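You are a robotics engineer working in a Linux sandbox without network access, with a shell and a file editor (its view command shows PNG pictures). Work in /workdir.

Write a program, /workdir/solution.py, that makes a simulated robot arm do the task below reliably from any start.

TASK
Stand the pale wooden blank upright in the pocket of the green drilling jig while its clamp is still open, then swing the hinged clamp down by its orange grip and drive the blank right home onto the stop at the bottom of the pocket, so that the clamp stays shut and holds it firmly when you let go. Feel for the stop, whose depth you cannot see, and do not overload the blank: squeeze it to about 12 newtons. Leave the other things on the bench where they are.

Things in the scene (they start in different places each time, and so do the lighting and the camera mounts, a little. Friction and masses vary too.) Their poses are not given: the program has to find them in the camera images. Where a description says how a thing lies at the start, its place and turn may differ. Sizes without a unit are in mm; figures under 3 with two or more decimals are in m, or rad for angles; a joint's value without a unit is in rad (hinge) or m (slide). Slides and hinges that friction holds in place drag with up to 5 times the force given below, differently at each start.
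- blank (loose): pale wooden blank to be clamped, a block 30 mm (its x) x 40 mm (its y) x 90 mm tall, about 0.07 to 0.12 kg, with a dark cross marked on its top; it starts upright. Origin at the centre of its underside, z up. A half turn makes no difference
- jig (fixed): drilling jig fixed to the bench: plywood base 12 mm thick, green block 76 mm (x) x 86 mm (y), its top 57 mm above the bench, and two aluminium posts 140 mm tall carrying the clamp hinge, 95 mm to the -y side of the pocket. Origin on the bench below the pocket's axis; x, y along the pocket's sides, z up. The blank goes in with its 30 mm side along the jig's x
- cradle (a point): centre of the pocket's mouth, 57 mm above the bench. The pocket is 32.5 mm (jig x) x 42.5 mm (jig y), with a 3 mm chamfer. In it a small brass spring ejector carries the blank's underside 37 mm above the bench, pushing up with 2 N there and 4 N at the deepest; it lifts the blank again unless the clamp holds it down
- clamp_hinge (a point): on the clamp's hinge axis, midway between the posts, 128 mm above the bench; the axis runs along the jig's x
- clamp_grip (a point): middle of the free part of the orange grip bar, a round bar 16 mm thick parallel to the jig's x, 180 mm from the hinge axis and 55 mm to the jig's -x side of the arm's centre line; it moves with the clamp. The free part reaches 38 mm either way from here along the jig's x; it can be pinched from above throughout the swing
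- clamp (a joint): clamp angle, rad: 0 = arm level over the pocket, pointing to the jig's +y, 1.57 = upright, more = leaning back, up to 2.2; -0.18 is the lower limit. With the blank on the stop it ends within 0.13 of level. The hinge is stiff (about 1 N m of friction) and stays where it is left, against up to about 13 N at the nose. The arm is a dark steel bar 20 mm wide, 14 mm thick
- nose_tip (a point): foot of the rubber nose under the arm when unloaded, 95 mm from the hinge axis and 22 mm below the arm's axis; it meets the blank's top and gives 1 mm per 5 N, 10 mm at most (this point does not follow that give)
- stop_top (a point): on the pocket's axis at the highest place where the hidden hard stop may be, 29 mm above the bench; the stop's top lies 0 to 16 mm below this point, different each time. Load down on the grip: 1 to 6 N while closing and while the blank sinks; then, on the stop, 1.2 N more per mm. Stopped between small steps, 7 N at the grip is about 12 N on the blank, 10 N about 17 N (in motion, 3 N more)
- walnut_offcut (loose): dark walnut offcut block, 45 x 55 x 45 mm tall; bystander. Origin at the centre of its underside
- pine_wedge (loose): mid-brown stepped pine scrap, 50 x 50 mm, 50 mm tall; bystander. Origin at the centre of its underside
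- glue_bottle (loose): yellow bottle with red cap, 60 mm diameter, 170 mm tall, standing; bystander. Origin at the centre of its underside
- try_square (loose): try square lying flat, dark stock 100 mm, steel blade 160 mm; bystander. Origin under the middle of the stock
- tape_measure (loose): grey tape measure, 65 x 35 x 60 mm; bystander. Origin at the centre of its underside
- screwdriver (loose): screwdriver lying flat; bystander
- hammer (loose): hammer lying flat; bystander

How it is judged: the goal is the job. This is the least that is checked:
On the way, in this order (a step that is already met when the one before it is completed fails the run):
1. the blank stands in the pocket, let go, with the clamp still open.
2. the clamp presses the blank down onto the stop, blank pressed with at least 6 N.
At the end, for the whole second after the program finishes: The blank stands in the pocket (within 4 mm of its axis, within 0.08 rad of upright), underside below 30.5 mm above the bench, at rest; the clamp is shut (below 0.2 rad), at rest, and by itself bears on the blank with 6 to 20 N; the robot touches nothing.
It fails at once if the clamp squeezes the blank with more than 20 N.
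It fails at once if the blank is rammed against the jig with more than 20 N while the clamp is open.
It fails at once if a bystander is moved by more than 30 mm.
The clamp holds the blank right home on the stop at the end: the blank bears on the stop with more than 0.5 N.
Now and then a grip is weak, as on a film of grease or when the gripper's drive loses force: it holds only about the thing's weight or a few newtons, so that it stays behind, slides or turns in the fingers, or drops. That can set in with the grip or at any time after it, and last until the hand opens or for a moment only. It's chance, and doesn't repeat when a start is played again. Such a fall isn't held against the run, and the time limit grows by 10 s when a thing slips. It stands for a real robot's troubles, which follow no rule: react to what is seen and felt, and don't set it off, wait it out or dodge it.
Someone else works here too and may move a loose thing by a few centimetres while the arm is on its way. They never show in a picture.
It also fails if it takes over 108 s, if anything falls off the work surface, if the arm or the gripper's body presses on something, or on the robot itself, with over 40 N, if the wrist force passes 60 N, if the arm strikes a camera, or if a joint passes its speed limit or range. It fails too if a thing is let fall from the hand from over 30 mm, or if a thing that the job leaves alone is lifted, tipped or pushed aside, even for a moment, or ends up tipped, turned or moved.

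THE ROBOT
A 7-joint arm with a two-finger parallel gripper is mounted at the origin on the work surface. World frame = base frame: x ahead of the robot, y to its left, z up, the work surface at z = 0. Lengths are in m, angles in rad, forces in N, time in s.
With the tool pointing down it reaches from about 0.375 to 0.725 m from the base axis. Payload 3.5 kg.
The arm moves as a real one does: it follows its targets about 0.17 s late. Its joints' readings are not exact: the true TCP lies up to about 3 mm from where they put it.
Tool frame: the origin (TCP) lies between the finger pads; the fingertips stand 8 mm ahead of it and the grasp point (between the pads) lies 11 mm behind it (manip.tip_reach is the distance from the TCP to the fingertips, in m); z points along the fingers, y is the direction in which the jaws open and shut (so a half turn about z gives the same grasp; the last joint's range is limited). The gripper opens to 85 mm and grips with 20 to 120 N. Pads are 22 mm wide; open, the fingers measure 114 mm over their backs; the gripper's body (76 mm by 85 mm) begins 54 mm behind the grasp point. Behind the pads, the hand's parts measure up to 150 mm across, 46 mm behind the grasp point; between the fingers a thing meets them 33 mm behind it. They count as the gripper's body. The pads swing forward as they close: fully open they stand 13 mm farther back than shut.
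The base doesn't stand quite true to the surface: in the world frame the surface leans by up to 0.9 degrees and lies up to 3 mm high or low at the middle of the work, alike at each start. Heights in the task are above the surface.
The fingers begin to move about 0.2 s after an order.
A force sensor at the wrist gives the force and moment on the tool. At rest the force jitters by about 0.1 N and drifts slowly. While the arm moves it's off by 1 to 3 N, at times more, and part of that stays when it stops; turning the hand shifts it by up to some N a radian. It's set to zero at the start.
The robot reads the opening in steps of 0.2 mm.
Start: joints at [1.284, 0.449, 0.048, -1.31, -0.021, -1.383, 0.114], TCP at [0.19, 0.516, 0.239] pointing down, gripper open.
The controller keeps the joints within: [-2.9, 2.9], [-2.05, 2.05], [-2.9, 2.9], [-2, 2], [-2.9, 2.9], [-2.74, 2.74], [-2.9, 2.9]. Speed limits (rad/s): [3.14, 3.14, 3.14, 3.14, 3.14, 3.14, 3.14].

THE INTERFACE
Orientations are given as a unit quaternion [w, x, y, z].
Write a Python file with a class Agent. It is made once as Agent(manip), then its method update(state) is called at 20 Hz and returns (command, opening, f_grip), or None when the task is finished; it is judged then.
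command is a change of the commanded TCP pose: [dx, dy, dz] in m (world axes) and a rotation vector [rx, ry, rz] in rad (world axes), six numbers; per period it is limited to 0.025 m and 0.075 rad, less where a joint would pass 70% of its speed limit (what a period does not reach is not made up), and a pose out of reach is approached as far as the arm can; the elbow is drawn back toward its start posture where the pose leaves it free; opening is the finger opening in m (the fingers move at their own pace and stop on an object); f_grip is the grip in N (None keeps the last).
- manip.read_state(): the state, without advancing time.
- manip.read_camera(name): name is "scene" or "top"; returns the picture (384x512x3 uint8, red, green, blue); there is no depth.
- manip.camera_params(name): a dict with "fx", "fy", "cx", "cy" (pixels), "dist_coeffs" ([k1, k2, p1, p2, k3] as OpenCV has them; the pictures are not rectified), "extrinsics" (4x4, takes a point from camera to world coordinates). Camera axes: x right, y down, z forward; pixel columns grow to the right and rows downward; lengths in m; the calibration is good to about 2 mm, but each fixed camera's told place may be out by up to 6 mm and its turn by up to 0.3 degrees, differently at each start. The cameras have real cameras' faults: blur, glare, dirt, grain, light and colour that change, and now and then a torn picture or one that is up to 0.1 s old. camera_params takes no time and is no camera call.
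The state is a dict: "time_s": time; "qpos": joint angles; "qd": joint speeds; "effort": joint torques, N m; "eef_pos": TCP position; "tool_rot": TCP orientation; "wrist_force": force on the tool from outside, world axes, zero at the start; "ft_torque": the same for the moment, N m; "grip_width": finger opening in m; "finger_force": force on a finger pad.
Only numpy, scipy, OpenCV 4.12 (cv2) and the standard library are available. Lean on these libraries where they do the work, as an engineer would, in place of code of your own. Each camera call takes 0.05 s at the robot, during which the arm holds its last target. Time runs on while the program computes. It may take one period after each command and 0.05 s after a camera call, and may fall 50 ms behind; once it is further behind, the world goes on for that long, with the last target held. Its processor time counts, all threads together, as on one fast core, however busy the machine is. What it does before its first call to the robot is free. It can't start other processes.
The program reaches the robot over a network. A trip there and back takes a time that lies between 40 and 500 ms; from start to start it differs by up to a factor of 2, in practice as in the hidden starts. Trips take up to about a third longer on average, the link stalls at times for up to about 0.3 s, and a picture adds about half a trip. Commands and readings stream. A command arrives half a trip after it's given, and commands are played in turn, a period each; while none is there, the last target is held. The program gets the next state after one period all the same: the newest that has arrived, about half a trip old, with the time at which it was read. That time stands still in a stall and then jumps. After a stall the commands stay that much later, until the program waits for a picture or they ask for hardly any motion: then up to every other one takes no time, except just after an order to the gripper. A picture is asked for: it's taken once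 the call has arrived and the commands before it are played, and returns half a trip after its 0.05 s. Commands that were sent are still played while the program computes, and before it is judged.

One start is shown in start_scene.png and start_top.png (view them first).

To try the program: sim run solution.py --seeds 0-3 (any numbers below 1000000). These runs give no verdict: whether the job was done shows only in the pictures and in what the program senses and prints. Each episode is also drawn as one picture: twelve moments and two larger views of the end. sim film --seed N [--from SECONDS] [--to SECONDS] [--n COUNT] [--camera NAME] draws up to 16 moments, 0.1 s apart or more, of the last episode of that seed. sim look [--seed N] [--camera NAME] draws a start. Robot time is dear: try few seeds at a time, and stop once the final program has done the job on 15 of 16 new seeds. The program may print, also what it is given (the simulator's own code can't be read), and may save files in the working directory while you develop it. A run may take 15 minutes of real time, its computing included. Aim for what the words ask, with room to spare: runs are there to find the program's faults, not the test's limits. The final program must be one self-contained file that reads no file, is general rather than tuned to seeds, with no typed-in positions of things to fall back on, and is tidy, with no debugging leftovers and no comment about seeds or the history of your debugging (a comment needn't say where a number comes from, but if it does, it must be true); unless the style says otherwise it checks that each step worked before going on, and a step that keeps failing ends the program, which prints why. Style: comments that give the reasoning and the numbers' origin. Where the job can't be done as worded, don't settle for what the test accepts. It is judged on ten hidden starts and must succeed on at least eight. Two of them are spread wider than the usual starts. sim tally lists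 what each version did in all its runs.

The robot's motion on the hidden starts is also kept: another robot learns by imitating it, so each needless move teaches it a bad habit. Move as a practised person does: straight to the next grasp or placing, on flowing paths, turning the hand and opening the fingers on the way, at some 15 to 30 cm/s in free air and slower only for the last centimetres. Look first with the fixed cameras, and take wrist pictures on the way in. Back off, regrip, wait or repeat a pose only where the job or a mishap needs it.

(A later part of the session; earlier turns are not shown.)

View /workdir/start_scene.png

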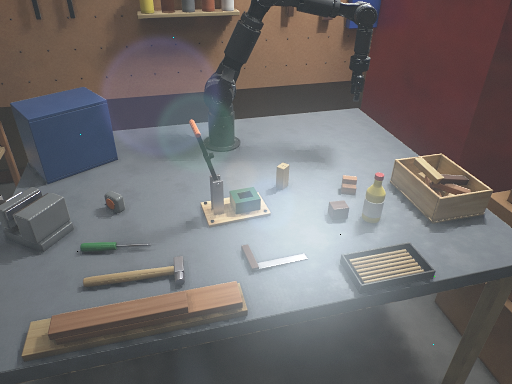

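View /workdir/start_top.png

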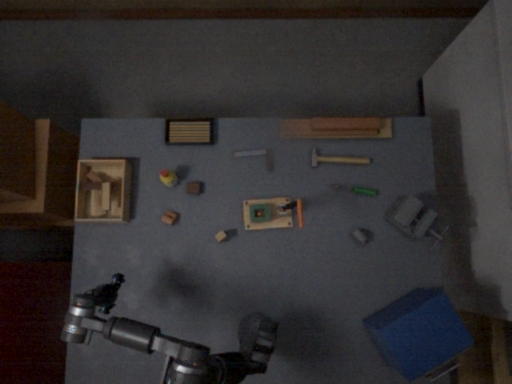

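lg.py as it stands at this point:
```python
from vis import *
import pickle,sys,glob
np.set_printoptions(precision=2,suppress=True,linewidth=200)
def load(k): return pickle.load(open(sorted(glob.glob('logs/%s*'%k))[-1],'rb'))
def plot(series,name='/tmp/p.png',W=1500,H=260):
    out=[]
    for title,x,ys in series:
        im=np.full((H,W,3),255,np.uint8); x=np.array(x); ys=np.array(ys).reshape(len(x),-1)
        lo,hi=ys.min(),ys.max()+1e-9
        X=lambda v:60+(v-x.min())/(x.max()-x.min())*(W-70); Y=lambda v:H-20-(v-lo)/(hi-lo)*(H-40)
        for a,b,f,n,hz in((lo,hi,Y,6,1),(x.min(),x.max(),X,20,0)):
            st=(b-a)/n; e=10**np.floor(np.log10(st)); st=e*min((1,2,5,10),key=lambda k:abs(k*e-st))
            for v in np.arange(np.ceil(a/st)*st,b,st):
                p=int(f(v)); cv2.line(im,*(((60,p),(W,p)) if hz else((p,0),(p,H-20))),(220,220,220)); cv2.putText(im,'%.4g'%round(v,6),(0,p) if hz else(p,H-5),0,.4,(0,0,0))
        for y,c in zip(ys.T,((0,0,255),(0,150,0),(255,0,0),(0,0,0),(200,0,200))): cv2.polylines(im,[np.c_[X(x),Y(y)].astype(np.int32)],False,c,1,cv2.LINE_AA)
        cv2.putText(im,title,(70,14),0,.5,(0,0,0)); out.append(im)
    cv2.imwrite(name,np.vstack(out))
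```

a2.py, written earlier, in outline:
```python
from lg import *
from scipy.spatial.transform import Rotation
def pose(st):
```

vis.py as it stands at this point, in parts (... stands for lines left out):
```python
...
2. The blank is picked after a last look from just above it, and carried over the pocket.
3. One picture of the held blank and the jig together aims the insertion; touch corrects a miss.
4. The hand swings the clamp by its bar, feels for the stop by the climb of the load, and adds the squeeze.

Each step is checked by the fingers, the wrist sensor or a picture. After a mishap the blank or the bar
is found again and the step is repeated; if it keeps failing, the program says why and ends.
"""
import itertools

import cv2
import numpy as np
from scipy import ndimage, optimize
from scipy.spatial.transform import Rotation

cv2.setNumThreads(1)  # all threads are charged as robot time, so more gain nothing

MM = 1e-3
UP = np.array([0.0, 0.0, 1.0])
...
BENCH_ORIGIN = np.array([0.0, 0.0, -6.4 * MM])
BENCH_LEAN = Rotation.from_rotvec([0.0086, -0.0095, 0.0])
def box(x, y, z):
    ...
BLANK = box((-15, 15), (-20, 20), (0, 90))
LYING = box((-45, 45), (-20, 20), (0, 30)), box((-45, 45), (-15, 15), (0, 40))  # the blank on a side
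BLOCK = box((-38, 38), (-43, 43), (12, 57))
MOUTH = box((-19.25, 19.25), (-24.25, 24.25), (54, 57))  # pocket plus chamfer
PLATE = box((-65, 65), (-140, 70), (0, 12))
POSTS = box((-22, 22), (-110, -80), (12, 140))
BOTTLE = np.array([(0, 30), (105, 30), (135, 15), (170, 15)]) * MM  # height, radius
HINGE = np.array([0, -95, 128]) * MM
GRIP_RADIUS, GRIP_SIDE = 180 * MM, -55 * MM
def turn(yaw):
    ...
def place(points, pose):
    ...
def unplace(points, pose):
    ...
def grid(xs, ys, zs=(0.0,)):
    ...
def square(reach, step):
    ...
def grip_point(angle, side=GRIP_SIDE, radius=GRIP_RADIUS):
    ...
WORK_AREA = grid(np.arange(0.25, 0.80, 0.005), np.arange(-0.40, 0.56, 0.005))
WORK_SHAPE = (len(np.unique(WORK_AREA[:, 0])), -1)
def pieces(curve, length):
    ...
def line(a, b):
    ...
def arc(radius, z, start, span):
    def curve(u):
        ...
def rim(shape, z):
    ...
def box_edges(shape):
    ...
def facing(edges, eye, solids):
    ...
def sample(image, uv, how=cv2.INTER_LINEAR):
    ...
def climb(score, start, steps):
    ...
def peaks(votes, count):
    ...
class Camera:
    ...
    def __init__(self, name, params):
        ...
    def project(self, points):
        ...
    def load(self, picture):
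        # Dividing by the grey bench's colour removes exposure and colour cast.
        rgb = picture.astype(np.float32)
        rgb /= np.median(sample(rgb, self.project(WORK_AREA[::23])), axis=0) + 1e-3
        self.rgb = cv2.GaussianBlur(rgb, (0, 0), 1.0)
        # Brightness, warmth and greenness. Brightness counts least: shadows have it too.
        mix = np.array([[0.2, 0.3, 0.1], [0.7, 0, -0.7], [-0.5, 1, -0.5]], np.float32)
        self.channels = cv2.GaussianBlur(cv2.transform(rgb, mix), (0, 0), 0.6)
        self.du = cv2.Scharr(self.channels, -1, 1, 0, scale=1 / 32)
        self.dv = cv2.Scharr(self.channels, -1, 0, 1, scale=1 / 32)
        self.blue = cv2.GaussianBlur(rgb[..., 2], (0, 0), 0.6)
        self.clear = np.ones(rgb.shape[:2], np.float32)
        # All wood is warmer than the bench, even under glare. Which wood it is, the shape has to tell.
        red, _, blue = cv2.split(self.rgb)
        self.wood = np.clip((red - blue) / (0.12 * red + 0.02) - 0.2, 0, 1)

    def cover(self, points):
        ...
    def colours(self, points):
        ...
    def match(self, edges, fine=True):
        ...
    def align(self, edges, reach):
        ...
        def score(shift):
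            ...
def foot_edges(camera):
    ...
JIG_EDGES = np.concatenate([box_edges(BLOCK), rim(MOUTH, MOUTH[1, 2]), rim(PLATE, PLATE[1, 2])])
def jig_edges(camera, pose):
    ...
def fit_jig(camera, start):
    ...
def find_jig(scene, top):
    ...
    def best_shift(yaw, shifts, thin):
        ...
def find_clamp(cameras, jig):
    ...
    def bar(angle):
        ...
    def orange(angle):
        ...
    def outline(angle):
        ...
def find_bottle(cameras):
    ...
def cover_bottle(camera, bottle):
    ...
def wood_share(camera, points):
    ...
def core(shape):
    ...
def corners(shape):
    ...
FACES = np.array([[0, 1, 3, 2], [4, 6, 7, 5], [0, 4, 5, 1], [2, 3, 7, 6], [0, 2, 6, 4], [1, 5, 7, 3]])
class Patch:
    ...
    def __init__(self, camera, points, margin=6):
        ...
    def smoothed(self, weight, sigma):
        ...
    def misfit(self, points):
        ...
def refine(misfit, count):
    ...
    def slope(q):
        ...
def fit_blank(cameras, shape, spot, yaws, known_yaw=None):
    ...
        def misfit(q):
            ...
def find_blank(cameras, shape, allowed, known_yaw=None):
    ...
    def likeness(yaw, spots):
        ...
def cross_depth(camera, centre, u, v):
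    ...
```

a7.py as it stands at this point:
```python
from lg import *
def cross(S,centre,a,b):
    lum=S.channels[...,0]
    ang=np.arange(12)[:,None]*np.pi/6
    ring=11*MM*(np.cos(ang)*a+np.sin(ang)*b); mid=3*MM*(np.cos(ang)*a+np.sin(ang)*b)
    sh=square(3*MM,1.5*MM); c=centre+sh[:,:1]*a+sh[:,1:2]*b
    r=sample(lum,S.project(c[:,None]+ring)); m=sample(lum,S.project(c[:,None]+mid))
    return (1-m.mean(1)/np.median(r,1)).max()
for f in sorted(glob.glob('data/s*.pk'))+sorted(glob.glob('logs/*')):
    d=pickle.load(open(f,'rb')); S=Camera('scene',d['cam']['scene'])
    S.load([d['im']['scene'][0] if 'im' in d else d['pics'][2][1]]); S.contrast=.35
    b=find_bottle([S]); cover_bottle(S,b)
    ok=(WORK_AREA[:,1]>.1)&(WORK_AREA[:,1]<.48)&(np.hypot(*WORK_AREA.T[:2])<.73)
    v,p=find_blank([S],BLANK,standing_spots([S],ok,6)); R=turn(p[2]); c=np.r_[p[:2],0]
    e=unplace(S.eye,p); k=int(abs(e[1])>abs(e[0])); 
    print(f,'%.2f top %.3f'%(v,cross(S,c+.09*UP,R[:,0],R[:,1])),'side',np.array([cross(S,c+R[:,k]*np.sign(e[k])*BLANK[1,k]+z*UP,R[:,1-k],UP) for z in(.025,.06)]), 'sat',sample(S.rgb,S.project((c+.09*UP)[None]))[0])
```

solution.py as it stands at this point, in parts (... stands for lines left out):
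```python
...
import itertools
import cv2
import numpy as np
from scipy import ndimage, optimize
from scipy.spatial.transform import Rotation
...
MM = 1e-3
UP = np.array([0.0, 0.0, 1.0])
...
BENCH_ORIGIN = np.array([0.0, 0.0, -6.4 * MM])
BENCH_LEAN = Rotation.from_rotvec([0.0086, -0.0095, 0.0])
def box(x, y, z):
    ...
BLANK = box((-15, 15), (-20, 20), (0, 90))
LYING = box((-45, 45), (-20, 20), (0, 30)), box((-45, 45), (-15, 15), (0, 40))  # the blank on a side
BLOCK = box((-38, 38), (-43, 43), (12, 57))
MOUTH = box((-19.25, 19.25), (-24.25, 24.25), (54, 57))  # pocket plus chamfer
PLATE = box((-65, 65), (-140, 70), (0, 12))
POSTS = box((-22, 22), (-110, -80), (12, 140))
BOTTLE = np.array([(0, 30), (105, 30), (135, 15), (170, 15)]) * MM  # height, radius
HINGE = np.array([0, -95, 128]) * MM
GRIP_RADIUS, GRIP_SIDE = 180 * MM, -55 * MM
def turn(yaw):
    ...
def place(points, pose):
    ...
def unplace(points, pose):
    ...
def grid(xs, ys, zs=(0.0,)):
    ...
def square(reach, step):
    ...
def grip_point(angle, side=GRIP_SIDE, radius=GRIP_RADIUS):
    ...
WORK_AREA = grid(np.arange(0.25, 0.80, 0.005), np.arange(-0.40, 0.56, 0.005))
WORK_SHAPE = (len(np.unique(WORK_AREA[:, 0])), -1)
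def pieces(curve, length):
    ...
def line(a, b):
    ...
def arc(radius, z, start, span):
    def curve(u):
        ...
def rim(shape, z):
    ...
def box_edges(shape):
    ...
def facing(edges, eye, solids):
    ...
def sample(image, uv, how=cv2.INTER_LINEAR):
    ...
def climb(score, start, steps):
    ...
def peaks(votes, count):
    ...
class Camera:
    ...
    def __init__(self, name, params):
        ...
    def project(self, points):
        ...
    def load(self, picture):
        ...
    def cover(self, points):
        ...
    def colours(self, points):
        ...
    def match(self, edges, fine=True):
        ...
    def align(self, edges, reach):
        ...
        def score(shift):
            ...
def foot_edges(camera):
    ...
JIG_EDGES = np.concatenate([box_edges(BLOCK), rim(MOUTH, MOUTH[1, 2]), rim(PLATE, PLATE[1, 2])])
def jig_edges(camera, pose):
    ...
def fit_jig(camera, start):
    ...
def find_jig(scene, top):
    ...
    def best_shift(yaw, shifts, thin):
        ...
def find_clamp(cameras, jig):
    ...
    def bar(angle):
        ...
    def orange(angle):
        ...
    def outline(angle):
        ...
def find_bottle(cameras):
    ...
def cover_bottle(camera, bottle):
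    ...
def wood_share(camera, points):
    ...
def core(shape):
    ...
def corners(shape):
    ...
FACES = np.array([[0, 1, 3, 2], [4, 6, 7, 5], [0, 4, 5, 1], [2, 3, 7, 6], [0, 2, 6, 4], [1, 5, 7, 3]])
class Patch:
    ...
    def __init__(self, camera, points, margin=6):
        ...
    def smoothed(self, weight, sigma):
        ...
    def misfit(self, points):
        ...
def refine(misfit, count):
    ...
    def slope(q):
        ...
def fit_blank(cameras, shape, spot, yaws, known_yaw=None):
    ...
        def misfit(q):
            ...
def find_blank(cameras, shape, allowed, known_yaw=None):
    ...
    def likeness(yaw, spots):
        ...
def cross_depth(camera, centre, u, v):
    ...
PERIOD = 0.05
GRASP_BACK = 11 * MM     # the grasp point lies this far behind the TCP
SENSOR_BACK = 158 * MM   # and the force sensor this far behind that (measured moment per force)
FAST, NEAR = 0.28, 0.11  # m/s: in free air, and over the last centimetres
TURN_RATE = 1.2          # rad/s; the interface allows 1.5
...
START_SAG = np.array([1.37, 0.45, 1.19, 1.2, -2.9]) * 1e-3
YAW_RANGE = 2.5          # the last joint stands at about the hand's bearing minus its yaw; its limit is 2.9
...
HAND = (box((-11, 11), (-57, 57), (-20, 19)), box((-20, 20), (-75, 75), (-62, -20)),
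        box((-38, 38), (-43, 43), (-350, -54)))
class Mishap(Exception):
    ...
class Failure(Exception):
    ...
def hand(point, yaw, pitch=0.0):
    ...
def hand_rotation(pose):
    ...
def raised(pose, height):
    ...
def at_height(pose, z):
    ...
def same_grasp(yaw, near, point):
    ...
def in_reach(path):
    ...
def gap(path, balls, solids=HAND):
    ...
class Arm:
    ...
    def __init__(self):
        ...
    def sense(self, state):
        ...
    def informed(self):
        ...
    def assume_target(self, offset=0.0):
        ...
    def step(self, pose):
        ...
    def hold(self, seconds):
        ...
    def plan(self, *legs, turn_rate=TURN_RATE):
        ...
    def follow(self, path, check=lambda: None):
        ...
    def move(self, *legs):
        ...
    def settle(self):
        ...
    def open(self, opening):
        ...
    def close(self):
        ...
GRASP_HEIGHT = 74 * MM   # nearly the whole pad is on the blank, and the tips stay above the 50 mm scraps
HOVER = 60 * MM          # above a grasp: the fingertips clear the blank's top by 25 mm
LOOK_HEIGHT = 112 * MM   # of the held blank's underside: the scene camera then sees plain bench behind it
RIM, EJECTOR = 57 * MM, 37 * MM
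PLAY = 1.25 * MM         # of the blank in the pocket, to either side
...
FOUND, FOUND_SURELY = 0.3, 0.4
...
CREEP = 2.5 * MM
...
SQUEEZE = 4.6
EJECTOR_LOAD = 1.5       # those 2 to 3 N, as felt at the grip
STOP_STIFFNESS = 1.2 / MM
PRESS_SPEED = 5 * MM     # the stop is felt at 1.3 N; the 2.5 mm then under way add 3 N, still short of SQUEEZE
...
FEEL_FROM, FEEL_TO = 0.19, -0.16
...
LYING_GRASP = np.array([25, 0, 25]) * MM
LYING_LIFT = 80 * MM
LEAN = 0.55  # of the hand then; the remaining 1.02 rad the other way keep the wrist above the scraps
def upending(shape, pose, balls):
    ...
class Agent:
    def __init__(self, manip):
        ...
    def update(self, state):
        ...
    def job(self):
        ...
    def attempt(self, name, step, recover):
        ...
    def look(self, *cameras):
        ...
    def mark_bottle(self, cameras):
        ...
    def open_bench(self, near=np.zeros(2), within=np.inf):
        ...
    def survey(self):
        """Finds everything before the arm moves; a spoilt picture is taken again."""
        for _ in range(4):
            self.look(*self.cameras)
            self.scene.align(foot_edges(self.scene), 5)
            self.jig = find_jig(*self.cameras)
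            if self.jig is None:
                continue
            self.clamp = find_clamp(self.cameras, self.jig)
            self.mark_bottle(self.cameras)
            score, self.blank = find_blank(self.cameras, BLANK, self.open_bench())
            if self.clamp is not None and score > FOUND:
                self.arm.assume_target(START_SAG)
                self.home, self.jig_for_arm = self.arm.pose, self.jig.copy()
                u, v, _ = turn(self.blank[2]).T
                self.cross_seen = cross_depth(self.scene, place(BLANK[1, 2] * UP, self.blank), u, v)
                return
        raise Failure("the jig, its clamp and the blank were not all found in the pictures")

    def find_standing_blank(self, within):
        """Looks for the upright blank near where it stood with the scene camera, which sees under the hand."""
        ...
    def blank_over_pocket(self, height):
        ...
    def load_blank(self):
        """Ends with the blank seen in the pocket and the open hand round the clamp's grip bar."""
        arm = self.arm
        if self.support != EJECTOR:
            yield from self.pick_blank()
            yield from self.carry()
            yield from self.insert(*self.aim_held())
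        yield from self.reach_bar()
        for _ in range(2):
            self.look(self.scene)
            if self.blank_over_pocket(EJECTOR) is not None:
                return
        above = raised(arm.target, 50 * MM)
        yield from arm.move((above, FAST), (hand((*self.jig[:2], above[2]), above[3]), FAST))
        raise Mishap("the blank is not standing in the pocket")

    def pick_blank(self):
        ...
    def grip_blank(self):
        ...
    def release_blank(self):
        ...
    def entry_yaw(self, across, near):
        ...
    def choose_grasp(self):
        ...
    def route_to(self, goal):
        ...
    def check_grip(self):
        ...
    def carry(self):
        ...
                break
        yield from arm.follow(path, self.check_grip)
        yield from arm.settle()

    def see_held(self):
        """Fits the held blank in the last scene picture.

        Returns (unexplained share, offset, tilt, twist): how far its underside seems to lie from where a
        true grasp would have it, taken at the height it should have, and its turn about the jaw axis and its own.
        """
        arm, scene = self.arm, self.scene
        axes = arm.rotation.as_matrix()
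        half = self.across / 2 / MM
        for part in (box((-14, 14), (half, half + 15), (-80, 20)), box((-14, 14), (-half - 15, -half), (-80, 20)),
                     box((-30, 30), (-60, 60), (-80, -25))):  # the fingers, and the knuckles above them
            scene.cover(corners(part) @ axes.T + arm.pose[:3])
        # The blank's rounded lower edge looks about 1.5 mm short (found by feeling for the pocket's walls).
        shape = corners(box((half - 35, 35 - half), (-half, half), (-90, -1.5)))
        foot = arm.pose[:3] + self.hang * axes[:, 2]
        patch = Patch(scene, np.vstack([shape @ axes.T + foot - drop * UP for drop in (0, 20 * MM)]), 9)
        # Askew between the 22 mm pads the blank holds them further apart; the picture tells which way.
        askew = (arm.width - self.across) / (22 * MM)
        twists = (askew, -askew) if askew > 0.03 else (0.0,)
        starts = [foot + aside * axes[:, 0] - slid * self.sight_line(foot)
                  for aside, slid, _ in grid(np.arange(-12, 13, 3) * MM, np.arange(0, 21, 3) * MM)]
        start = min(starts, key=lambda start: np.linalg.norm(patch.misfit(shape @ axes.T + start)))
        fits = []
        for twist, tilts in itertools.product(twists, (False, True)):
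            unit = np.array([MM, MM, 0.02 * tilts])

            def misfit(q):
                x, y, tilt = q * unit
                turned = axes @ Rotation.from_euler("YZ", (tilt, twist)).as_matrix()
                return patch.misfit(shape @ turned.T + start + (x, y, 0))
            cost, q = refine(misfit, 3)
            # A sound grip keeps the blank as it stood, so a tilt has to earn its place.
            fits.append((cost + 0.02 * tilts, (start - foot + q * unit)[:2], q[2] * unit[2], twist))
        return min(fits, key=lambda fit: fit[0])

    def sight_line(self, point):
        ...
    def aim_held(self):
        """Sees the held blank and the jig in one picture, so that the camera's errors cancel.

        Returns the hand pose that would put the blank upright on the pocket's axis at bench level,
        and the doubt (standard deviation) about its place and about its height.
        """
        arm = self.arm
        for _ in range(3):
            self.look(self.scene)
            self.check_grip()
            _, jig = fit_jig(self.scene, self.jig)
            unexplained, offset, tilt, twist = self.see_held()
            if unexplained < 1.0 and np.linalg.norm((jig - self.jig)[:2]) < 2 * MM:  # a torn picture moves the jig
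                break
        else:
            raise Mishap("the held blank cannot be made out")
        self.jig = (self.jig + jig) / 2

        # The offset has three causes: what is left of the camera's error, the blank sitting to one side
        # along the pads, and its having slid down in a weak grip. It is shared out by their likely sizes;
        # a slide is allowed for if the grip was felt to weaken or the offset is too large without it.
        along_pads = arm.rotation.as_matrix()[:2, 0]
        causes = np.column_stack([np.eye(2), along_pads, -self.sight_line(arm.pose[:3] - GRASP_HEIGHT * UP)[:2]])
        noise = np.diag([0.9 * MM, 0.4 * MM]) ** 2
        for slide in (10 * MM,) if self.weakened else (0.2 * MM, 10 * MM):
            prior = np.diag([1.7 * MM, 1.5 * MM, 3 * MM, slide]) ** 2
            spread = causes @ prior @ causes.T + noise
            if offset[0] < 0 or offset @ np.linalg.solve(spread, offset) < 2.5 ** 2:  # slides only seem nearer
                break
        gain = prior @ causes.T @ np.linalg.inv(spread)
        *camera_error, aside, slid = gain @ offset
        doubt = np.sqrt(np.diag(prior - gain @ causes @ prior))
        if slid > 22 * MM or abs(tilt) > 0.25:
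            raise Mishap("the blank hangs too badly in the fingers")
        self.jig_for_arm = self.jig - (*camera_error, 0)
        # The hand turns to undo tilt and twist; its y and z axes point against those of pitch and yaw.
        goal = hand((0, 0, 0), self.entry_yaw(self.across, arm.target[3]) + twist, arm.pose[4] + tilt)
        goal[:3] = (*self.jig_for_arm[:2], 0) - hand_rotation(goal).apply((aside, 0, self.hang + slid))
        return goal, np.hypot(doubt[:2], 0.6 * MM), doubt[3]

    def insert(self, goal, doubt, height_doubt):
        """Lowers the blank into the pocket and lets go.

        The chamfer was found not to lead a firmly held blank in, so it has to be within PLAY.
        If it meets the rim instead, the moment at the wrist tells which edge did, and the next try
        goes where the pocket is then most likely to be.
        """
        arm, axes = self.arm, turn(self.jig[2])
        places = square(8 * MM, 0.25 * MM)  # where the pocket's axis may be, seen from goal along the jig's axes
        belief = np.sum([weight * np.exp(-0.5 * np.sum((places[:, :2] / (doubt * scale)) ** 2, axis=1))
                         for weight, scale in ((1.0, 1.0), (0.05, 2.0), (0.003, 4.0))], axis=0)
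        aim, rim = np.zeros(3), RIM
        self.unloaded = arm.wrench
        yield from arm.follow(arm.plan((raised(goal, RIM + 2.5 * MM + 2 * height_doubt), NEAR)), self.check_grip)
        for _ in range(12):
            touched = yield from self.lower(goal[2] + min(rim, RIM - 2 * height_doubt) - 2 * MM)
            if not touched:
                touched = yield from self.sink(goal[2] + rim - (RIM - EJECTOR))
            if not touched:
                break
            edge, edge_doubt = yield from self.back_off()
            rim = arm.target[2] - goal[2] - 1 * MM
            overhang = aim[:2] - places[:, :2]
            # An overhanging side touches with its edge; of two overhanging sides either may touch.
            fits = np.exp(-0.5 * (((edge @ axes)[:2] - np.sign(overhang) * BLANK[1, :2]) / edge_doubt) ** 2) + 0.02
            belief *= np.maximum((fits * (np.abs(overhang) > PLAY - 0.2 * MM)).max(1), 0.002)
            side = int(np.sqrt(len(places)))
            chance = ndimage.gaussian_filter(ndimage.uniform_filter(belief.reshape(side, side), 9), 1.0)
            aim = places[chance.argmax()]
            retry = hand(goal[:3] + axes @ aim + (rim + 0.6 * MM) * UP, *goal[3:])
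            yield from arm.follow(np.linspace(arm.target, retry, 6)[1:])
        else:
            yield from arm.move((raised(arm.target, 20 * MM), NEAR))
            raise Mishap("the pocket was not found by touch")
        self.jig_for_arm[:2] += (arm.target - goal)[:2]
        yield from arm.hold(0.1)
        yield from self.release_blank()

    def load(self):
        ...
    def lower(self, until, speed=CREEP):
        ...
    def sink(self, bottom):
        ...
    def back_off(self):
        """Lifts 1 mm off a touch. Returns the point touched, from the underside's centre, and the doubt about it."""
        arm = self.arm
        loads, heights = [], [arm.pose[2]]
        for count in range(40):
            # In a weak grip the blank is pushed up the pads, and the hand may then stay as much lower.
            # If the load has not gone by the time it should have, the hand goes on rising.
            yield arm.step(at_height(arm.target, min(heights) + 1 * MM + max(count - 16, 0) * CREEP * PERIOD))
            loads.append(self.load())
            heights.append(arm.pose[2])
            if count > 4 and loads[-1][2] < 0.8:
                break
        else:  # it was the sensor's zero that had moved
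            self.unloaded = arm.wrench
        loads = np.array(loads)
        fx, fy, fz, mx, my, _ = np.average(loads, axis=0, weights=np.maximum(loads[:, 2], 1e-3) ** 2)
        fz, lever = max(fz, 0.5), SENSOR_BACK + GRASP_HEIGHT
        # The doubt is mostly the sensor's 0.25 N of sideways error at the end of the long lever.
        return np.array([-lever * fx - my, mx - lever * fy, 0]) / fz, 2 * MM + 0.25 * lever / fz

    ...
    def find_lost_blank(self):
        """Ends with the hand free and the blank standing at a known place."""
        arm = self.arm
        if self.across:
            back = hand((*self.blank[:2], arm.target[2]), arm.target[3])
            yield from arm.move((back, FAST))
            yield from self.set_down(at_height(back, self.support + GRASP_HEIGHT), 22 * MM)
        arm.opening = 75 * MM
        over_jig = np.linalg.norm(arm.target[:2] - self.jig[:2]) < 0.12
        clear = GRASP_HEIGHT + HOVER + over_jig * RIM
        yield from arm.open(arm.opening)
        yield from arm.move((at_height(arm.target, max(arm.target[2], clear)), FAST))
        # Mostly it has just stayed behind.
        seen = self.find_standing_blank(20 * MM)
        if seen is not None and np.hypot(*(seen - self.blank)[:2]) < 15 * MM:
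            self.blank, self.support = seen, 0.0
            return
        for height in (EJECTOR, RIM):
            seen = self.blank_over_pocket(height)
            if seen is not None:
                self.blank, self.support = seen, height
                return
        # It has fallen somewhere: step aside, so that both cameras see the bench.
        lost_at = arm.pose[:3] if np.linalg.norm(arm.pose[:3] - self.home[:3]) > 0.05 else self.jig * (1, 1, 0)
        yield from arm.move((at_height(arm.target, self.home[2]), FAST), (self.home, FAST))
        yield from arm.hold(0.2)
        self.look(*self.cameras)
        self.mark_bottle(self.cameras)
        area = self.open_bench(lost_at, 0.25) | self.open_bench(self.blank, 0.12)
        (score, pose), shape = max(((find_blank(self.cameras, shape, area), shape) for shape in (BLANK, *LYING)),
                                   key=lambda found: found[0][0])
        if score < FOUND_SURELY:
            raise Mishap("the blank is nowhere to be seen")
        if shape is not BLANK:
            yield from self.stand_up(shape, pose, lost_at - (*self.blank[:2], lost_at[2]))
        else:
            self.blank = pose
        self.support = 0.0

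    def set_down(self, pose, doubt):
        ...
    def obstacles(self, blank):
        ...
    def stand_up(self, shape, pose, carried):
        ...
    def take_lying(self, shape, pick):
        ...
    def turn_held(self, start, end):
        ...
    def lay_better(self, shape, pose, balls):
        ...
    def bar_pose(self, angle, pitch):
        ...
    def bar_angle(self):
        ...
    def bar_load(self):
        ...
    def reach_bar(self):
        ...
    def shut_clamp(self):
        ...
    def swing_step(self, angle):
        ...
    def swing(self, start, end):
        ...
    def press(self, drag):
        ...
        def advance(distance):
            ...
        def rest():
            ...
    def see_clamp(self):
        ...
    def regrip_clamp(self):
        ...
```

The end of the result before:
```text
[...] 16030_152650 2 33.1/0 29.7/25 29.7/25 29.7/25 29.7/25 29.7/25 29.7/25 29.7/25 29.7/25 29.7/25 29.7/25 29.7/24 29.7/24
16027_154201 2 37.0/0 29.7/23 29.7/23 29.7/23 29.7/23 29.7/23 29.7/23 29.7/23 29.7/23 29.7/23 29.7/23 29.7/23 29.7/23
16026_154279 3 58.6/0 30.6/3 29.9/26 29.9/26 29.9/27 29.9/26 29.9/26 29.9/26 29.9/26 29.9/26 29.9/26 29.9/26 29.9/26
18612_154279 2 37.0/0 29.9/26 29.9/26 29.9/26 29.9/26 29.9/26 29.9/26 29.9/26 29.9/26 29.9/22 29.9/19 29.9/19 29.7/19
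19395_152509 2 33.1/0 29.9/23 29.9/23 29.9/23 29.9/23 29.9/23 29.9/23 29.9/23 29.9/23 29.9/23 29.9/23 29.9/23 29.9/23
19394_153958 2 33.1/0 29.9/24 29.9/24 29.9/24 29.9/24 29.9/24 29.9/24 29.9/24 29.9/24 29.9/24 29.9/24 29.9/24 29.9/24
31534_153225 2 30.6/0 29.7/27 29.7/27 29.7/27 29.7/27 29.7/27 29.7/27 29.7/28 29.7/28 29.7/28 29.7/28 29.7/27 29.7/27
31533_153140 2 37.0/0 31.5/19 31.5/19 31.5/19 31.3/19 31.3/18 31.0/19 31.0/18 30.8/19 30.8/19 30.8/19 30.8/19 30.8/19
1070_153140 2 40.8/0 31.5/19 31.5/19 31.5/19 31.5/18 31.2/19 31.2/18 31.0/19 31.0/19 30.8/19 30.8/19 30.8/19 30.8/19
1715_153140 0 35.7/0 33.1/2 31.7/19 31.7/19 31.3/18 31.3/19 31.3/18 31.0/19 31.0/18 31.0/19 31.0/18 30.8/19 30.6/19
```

```bash
cd /workdir; python - <<'E'
s=open('mot.py').read()
def rep(a,b):
    global s
    assert s.count(a)==1,a
    s=s.replace(a,b)
rep('''        arm = self.arm
        yield from arm.close()
        # The fingers' reading tells which side is between them; a blank held askew reads wider.
        side = 30 * MM if arm.width < 38 * MM else 40 * MM
        if not side - 2 * MM < arm.width < side + 4 * MM:
            raise Mishap("the fingers did not close squarely on the blank")
        self.across, self.weakened = side, False
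''','''        """Closes the fingers squarely on the blank; their reading tells which side is between them.

        Friction can lock the pads on a blank that stands askew. Reading 0.5 mm wide, it is 0.02 rad off
        between the 22 mm pads, a third of what the pocket allows. Closing afresh pushes it square.
        """
        arm = self.arm
        for _ in range(3):
            yield from arm.close()
            side = 30 * MM if arm.width < 38 * MM else 40 * MM
            if arm.width < side - 2 * MM:
                break
            if arm.width < side + 0.5 * MM:
                self.across, self.weakened = side, False
                return
            yield from arm.open(arm.width + 12 * MM)
        raise Mishap("the fingers did not close squarely on the blank")
''')
rep('''        Returns (unexplained share, offset, tilt, twist): how far its underside seems to lie from where a
        true grasp would have it, taken at the height it should have, and its turn about the jaw axis and its own.
''','''        Returns (unexplained share, offset, tilt): how far its underside seems to lie from where a true
        grasp would have it, taken at the height it should have, and its turn about the jaw axis.
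''')
rep('''        # Askew between the 22 mm pads the blank holds them further apart; the picture tells which way.
        askew = (arm.width - self.across) / (22 * MM)
        twists = (askew, -askew) if askew > 0.03 else (0.0,)
''','')
rep("for twist, tilts in itertools.product(twists, (False, True)):","for tilts in (False, True):")
rep('Rotation.from_euler("YZ", (tilt, twist))','Rotation.from_euler("y", tilt)')
rep("q[2] * unit[2], twist))","q[2] * unit[2]))")
rep("offset, tilt, twist = self","offset, tilt = self")
rep("'%.3f %.3f'%(tilt,twist)","'%.3f'%tilt")
rep("# The hand turns to undo tilt and twist; its y and z axes point against those of pitch and yaw.","# The hand pitches to undo the tilt; its y axis points against that of pitch.")
rep("arm.target[3]) + twist, arm","arm.target[3]), arm")
rep('''        """Lifts 1 mm off a touch. Returns the point touched, from the underside's centre, and the doubt about it."""
        arm = self.arm
        loads, heights = [], [arm.pose[2]]
        for count in range(40):
            # In a weak grip the blank is pushed up the pads, and the hand may then stay as much lower.
            # If the load has not gone by the time it should have, the hand goes on rising.
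            yield arm.step(at_height(arm.target, min(heights) + 1 * MM + max(count - 16, 0) * CREEP * PERIOD))
''','''        """Lifts off a touch until the load has gone.

        Returns the hand's lowest height, the point touched (from the underside's centre) and the doubt about it.
        """
        arm = self.arm
        loads, heights = [], [arm.pose[2]]
        for count in range(40):
            # The rise is steady: after a single small step the arm was seen to stick, with the load still on.
            # It counts from the lowest height, since in a weak grip the blank is pushed up the pads.
            yield arm.step(at_height(arm.target, min(heights) + 0.5 * MM + count * CREEP * PERIOD))
''')
rep("        return np.array([-lever * fx","        return min(heights), np.array([-lever * fx")
rep('''            edge, edge_doubt = yield from self.back_off()
            rim = arm.target[2] - goal[2] - 1 * MM
''','''            height, edge, edge_doubt = yield from self.back_off()
            rim = height - goal[2]
''')
rep('''max(arm.target[2], clear)), FAST))
''','''max(arm.target[2], clear)), FAST))
        yield from arm.hold(0.2)  # for the lagging fingers to clear the blank's top in the picture
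''')
open('mot.py','w').write(s)
assert 'itertools' not in s
s=open('vis.py').read()
rep("import itertools\n\n","")
assert 'itertools' not in s
open('vis.py','w').write(s)
E
head -20 vis.py
cat > a17.py <<'E'
from lg import *
d=load('31533'); v=d['vars']
S=Camera('scene',d['cam']['scene']); T=Camera('top',d['cam']['top'])
S.load(d['pics'][0][1]); T.load(d['pics'][1][1]); S.align(foot_edges(S),5); print(find_jig(S,T)); 
b=find_blank([S,T],BLANK,np.hypot(*(WORK_AREA[:,:2]-v['blank'][:2]).T)<.1); print(b)
for n,im,st in d['pics'][2:]:
    if n=='scene' and (st['time_s']<4 or 50<st['time_s']<64):
        S.load(im); r=find_blank([S],BLANK,np.hypot(*(WORK_AREA[:,:2]-b[1][:2]).T)<.02,b[1][2]); print(st['time_s'],r[0],r[1]*1e3)
E
python a17.py; cat vis.py mot.py wrap.py > dev.py; sim run dev.py --seeds 209,112 | grep -v "gaps\|drawn"
```

```text
"""Stands a wooden blank in a drilling jig and shuts the jig's clamp on it.

1. Both fixed cameras find the jig, its clamp, the blank and the tall bottle before the arm moves.
2. The blank is picked after a last look from just above it, and carried over the pocket.
3. One picture of the held blank and the jig together aims the insertion; touch corrects a miss.
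4. The hand swings the clamp by its bar, feels for the stop by the climb of the load, and adds the squeeze.

Each step is checked by the fingers, the wrist sensor or a picture. After a mishap the blank or the bar
is found again and the step is repeated; if it keeps failing, the program says why and ends.
"""
import cv2
import numpy as np
from scipy import ndimage, optimize
from scipy.spatial.transform import Rotation

cv2.setNumThreads(1)  # all threads are charged as robot time, so more gain nothing

MM = 1e-3
UP = np.array([0.0, 0.0, 1.0])

[ 0.59 -0.06 -0.29]
(np.float64(1.0219150268235988), array([ 0.43,  0.3 , -0.32]))
3.3917 1.0090443446037447 [ 425.36  299.74 -321.72]
56.925 0.5155838200912779 [ 411.72  306.37 -321.72]
59.5083 1.2796581461879488 [ 419.9   301.48 -321.72]
62.775 0.8850339662299006 [ 418.48  302.54 -321.72]
seed 209: ran (37.23 s, 0.98 s of it while the program computed)
  peaks (forces smoothed over 0.04 s; joint_speed as a share of its limit): {'wrist_N': 16.08, 'joint_speed': 0.35}
  printed:
    log 2375_153140
    DBG relook [-1.758  1.128  0.   ]
    DBG held 0.67 [-4.042 -2.309] 0.000 [-0.187 -0.024  2.035] False 0.029744
    DBG share [-2.576 -0.03  -2.387 -0.049]
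    DBG pitch 0.0
    DBG over pocket 0.34415950740910917 [-1.176  0.116  9.484] 0.28035986
    DBG over pocket 0.34742096343506057 [-1.141  0.095  9.962] 0.28649154
    19.6 s, loading the blank: the blank is not standing in the pocket
    DBG over pocket 0.28057596575694793 [-1.212  0.117  5.122] 1.0
    DBG pitch 0.0
    DBG over pocket 0.3482081037249843 [-1.226  0.078  5.838] 0.26222166
    DBG over pocket 0.3481454379262914 [-1.204  0.098  8.058] 0.30383673
    DBG drag 6.7458441501637125
    DBG level 7.58 rise 4.31 squeezed 3.33 angle 0.034 t 34.3
    DBG end clamp 0.09599999999999986
    Done: the blank is clamped on the stop.
seed 112: ran (35.34 s, 0.62 s of it while the program computed)
  peaks (forces smoothed over 0.04 s; joint_speed as a share of its limit): {'wrist_N': 12.69, 'joint_speed': 0.36}
  printed:
    log 2376_154302
    DBG relook [ 1.215 -0.495  0.   ]
    DBG held 0.56 [-0.28   0.772] 0.000 [0. 0. 0.] False 0.029744
    DBG share [-0.329  0.217  0.558 -0.007]
    DBG touch 56.9 [ -1.66  -23.183   0.   ] 9.1 [0. 2. 0.]
    DBG touch 56.7 [ 6.562 -8.288  0.   ] 9.3 [-2.    1.75  0.  ]
    DBG pitch 0.0
    DBG over pocket 0.20560862869661603 [-3.089  1.292 -4.05 ] 1.0
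    DBG drag 6.215160239565719
    DBG level 6.64 rise 4.15 squeezed 3.34 angle 0.046 t 31.5
    DBG level 6.64 rise 4.65 squeezed 3.66 angle 0.044 t 32.4
    DBG end clamp 0.1079999999999998
    Done: the blank is clamped on the stop.
2 run
```

```bash
cd /workdir; cat > a18.py <<'E'
from lg import *
from a2 import show
d=load('2375'); v=d['vars']; S=Camera('scene',d['cam']['scene']); S.shift=d['shift'][0]; jig=v['jig']; r=[]
for n,im,st in d['pics']:
    if n!='scene': continue
    S.load(im); p=place(grid([0], [-.01, 0, .01], [.097,.112]),jig)
    print(st['time_s'],np.array(S.colours(p)).mean(1),sample(S.wood,S.project(p)))
    r.append(show(S,im,p,p[2],w=50,k=4))
r=(r+[r[0]*0]*10)[:10]
cv2.imwrite('/tmp/a.png',np.vstack([np.hstack(r[:5]),np.hstack(r[5:])]))
E
python a18.py
```

View /tmp/a.png

```text
0.225 [1.21 1.27 1.33] [0. 0. 0. 0. 0. 0.]
3.175 [1.21 1.28 1.34] [0. 0. 0. 0. 0. 0.]
10.2167 [1.11 0.99 0.9 ] [0. 1. 0. 1. 0. 1.]
18.2417 [1.35 1.28 1.26] [0.21 0.34 0.16 0.27 0.22 0.35]
18.5583 [1.34 1.27 1.25] [0.22 0.34 0.17 0.29 0.24 0.34]
21.0 [1.25 1.02 0.8 ] [1. 1. 1. 1. 1. 1.]
21.4 [1.26 1.02 0.81] [1. 1. 1. 1. 1. 1.]
23.1833 [1.34 1.28 1.26] [0.18 0.32 0.14 0.26 0.22 0.32]
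23.475 [1.34 1.28 1.25] [0.23 0.35 0.19 0.29 0.26 0.37]
35.85 [1.33 1.28 1.26] [0.38 0.08 0.34 0.06 0.44 0.2 ]
```

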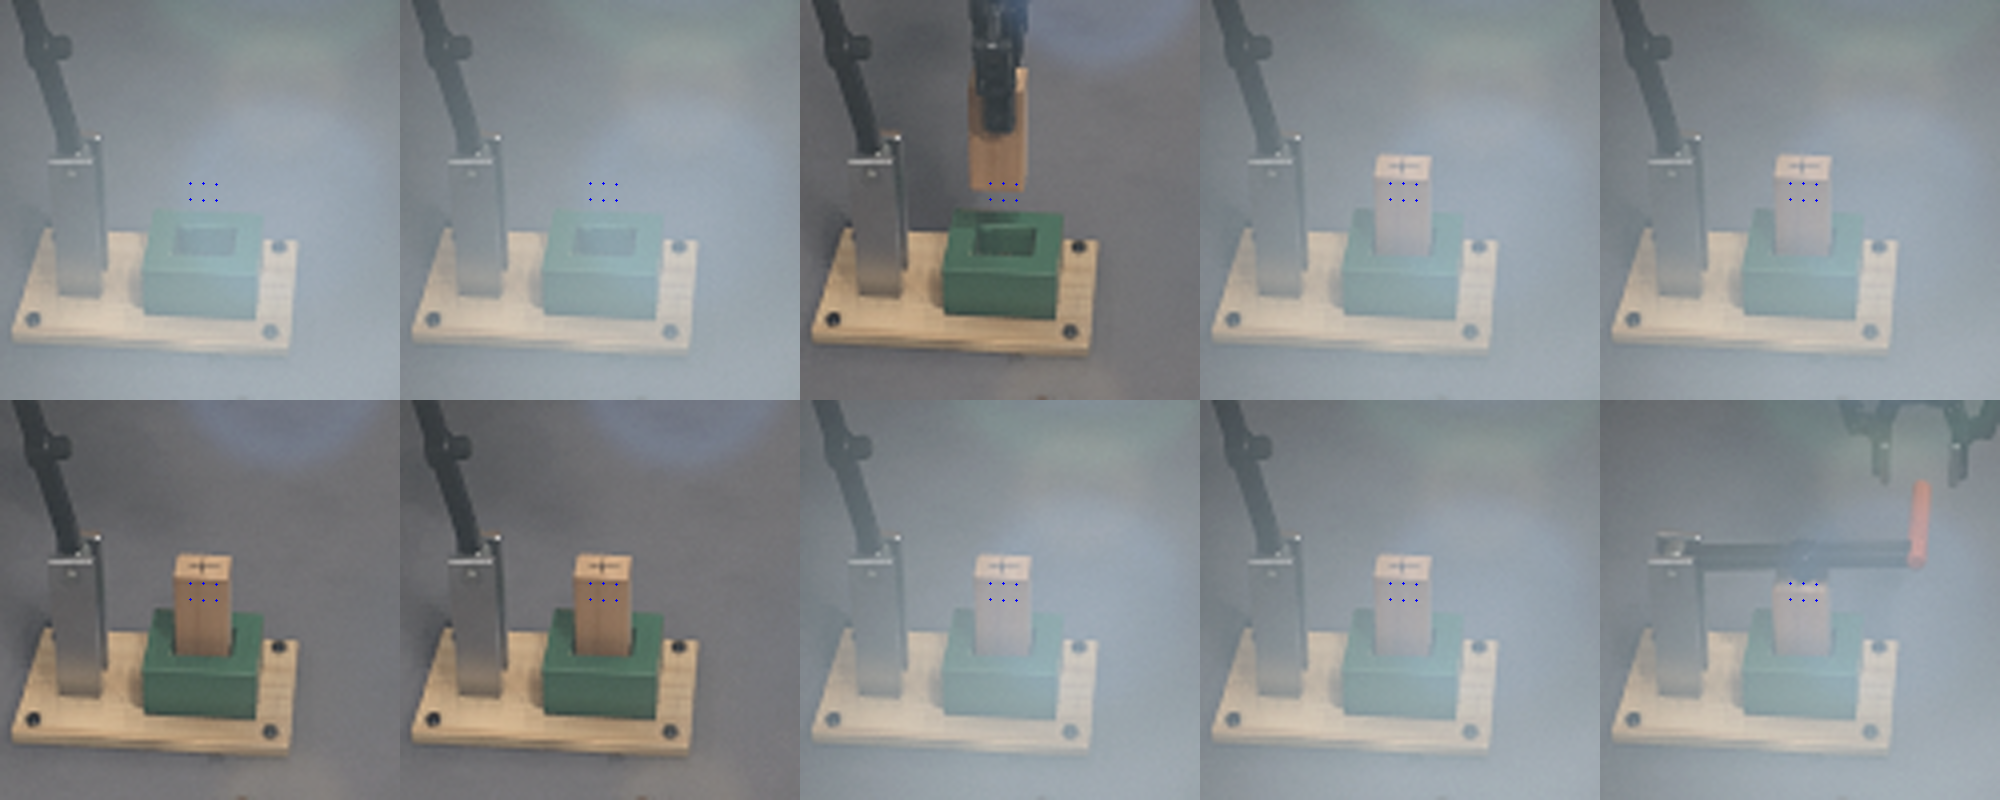

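```bash
cd /workdir; cp vis.py vis_prev.py; python - <<'E'
s=open('vis.py').read()
a='''        # All wood is warmer than the bench, even under glare. Which wood it is, the shape has to tell.
        red, _, blue = cv2.split(self.rgb)
        self.wood = np.clip((red - blue) / (0.12 * red + 0.02) - 0.2, 0, 1)
'''
b='''        # All wood is warmer than the bench; which wood it is, the shape has to tell. A blue flare
        # cools both, so the coolness of the surrounding 56 pixels (twice the jig's block) is taken off.
        red, _, blue = cv2.split(self.rgb)
        flare = np.minimum(ndimage.median_filter((red - blue)[4::8, 4::8], 7), 0)
        self.wood = np.clip((red - blue - cv2.resize(flare, red.shape[::-1])) / (0.12 * red + 0.02) - 0.2, 0, 1)
'''
assert a in s
open('vis.py','w').write(s.replace(a,b))
E
python a18.py; cat st.py | head -40; python st.py vis_prev 'data/s*.pk' > /tmp/o1 2>&1; python st.py vis 'data/s*.pk' > /tmp/o2 2>&1; cat /tmp/o1 /tmp/o2
```

```text
0.225 [1.21 1.27 1.33] [0. 0. 0. 0. 0. 0.]
3.175 [1.21 1.28 1.34] [0. 0. 0. 0. 0. 0.]
10.2167 [1.11 0.99 0.9 ] [0. 1. 0. 1. 0. 1.]
18.2417 [1.35 1.28 1.26] [0.47 0.58 0.44 0.53 0.53 0.63]
18.5583 [1.34 1.27 1.25] [0.48 0.59 0.44 0.54 0.55 0.62]
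21.0 [1.25 1.02 0.8 ] [1. 1. 1. 1. 1. 1.]
21.4 [1.26 1.02 0.81] [1. 1. 1. 1. 1. 1.]
23.1833 [1.34 1.28 1.26] [0.46 0.58 0.44 0.54 0.54 0.62]
23.475 [1.34 1.28 1.25] [0.47 0.57 0.44 0.52 0.54 0.63]
35.85 [1.33 1.28 1.26] [0.65 0.26 0.64 0.21 0.77 0.46]
import sys,importlib,pickle,time,glob
V=importlib.import_module(sys.argv[1]); globals().update({k:v for k,v in vars(V).items() if k[0]!="_"})
from multiprocessing import Pool
np.set_printoptions(precision=2,suppress=True,linewidth=200)
def spoil(im,rng,lvl):
    if not lvl: return im
    x=(im/255.)**2.2*np.exp(rng.uniform(-.8,.4))*rng.uniform(.88,1.12,3)
    yy,xx=np.mgrid[:384,:512]; x=x+rng.uniform(0,.15)*np.exp(-((xx-rng.uniform(150,400))**2+(yy-200)**2)/2/80**2)[...,None]
    x=cv2.GaussianBlur(x,(0,0),rng.uniform(.1,.7))
    return np.clip(np.clip(x,0,1)**(1/2.2)*255+rng.normal(0,rng.uniform(0,12),x.shape),0,255).astype(np.uint8)
def one(f):
    d=pickle.load(open(f,'rb')); o=[]; rng=np.random.default_rng(1)
    for lvl in (0,1,1):
        ims={c:spoil(d['im'][c][0] if 'im' in d else d['pics'][i][1],rng,lvl) for i,c in enumerate(('scene','top'))}
        S,P=cs=[Camera(c,d['cam'][c]) for c in('scene','top')]
        for c in cs:c.load([ims[c.name]])
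        S.align(foot_edges(S),5); j=find_jig(S,P)
        if j is None: o.append(f+' NO JIG'); continue
        a=find_clamp(cs,j); b=find_bottle(cs); b1=find_bottle([S])
        for c in cs:
            if b is not None: cover_bottle(c,b)
        r=np.hypot(*WORK_AREA.T[:2]); l=unplace(WORK_AREA,j)
        ok=(r>.33)&(r<.77)&~((l>PLATE[0]-.01)&(l<PLATE[1]+.01)).all(1)
        t=time.process_time(); v,p=find_blank(cs,BLANK,ok); t1=time.process_time()
        if not lvl: ref=j,a,p,b
        near=np.hypot(*(WORK_AREA[:,:2]-ref[2][:2]).T)
        v1,p1=find_blank(cs[:1],BLANK,ok&(near<.08)); t2=time.process_time()
        v2,_=find_blank(cs,BLANK,ok&(near>.035)); v3,_=find_blank(cs[:1],BLANK,ok&(near>.035)&(near<.15))
        w=lambda q:np.r_[(q-ref[2])[:2]*1e3,(q[2]-ref[2][2]+1.57)%np.pi-1.57]
        bad=max(abs(w(p)*[1,1,20]).max(),abs(w(p1)*[1,1,20]).max())>3
        o.append(' '.join(map(str,(f[5:10],lvl,(j-ref[0])*[1e3,1e3,1],a and round(a-ref[1],2),[None if x is None else round(np.linalg.norm(x-ref[3])*1e3) for x in (b,b1)],w(p),w(p1),np.array([v,v1,v2,v3]),np.array([t1-t,t2-t1]),'BAD'*int(bad)))))
    return '\n'.join(o)
with Pool(4) as p: print('\n'.join(p.map(one,sorted(sum((glob.glob(g) for g in sys.argv[2:]),[])))))
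multiprocessing.pool.RemoteTraceback: 
"""
Traceback (most recent call last):
  File "/workdir/st.py", line 16, in one
    for c in cs:c.load([ims[c.name]])
                ~~~~~~^^^^^^^^^^^^^^^
  File "/workdir/vis_prev.py", line 169, in load
    rgb = picture.astype(np.float32)
          ^^^^^^^^^^^^^^
AttributeError: 'list' object has no attribute 'astype'
"""

The above exception was the direct cause of the following exception:

Traceback (most recent call last):
  File "/workdir/st.py", line 33, in <module>
    with Pool(4) as p: print('\n'.join(p.map(one,sorted(sum((glob.glob(g) for g in sys.argv[2:]),[])))))
                                       ~~~~~^^^^^^^^^^^^^^^^^^^^^^^^^^^^^^^^^^^^^^^^^^^^^^^^^^^^^^^^^^
AttributeError: 'list' object has no attribute 'astype'
multiprocessing.pool.RemoteTraceback: 
"""
Traceback (most recent call last):
  File "/workdir/st.py", line 16, in one
    for c in cs:c.load([ims[c.name]])
                ~~~~~~^^^^^^^^^^^^^^^
  File "/workdir/vis.py", line 169, in load
    rgb = picture.astype(np.float32)
          ^^^^^^^^^^^^^^
AttributeError: 'list' object has no attribute 'astype'
"""

The above exception was the direct cause of the following exception:

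Traceback (most recent call last):
  File "/workdir/st.py", line 33, in <module>
    with Pool(4) as p: print('\n'.join(p.map(one,sorted(sum((glob.glob(g) for g in sys.argv[2:]),[])))))
                                       ~~~~~^^^^^^^^^^^^^^^^^^^^^^^^^^^^^^^^^^^^^^^^^^^^^^^^^^^^^^^^^^
AttributeError: 'list' object has no attribute 'astype'
```

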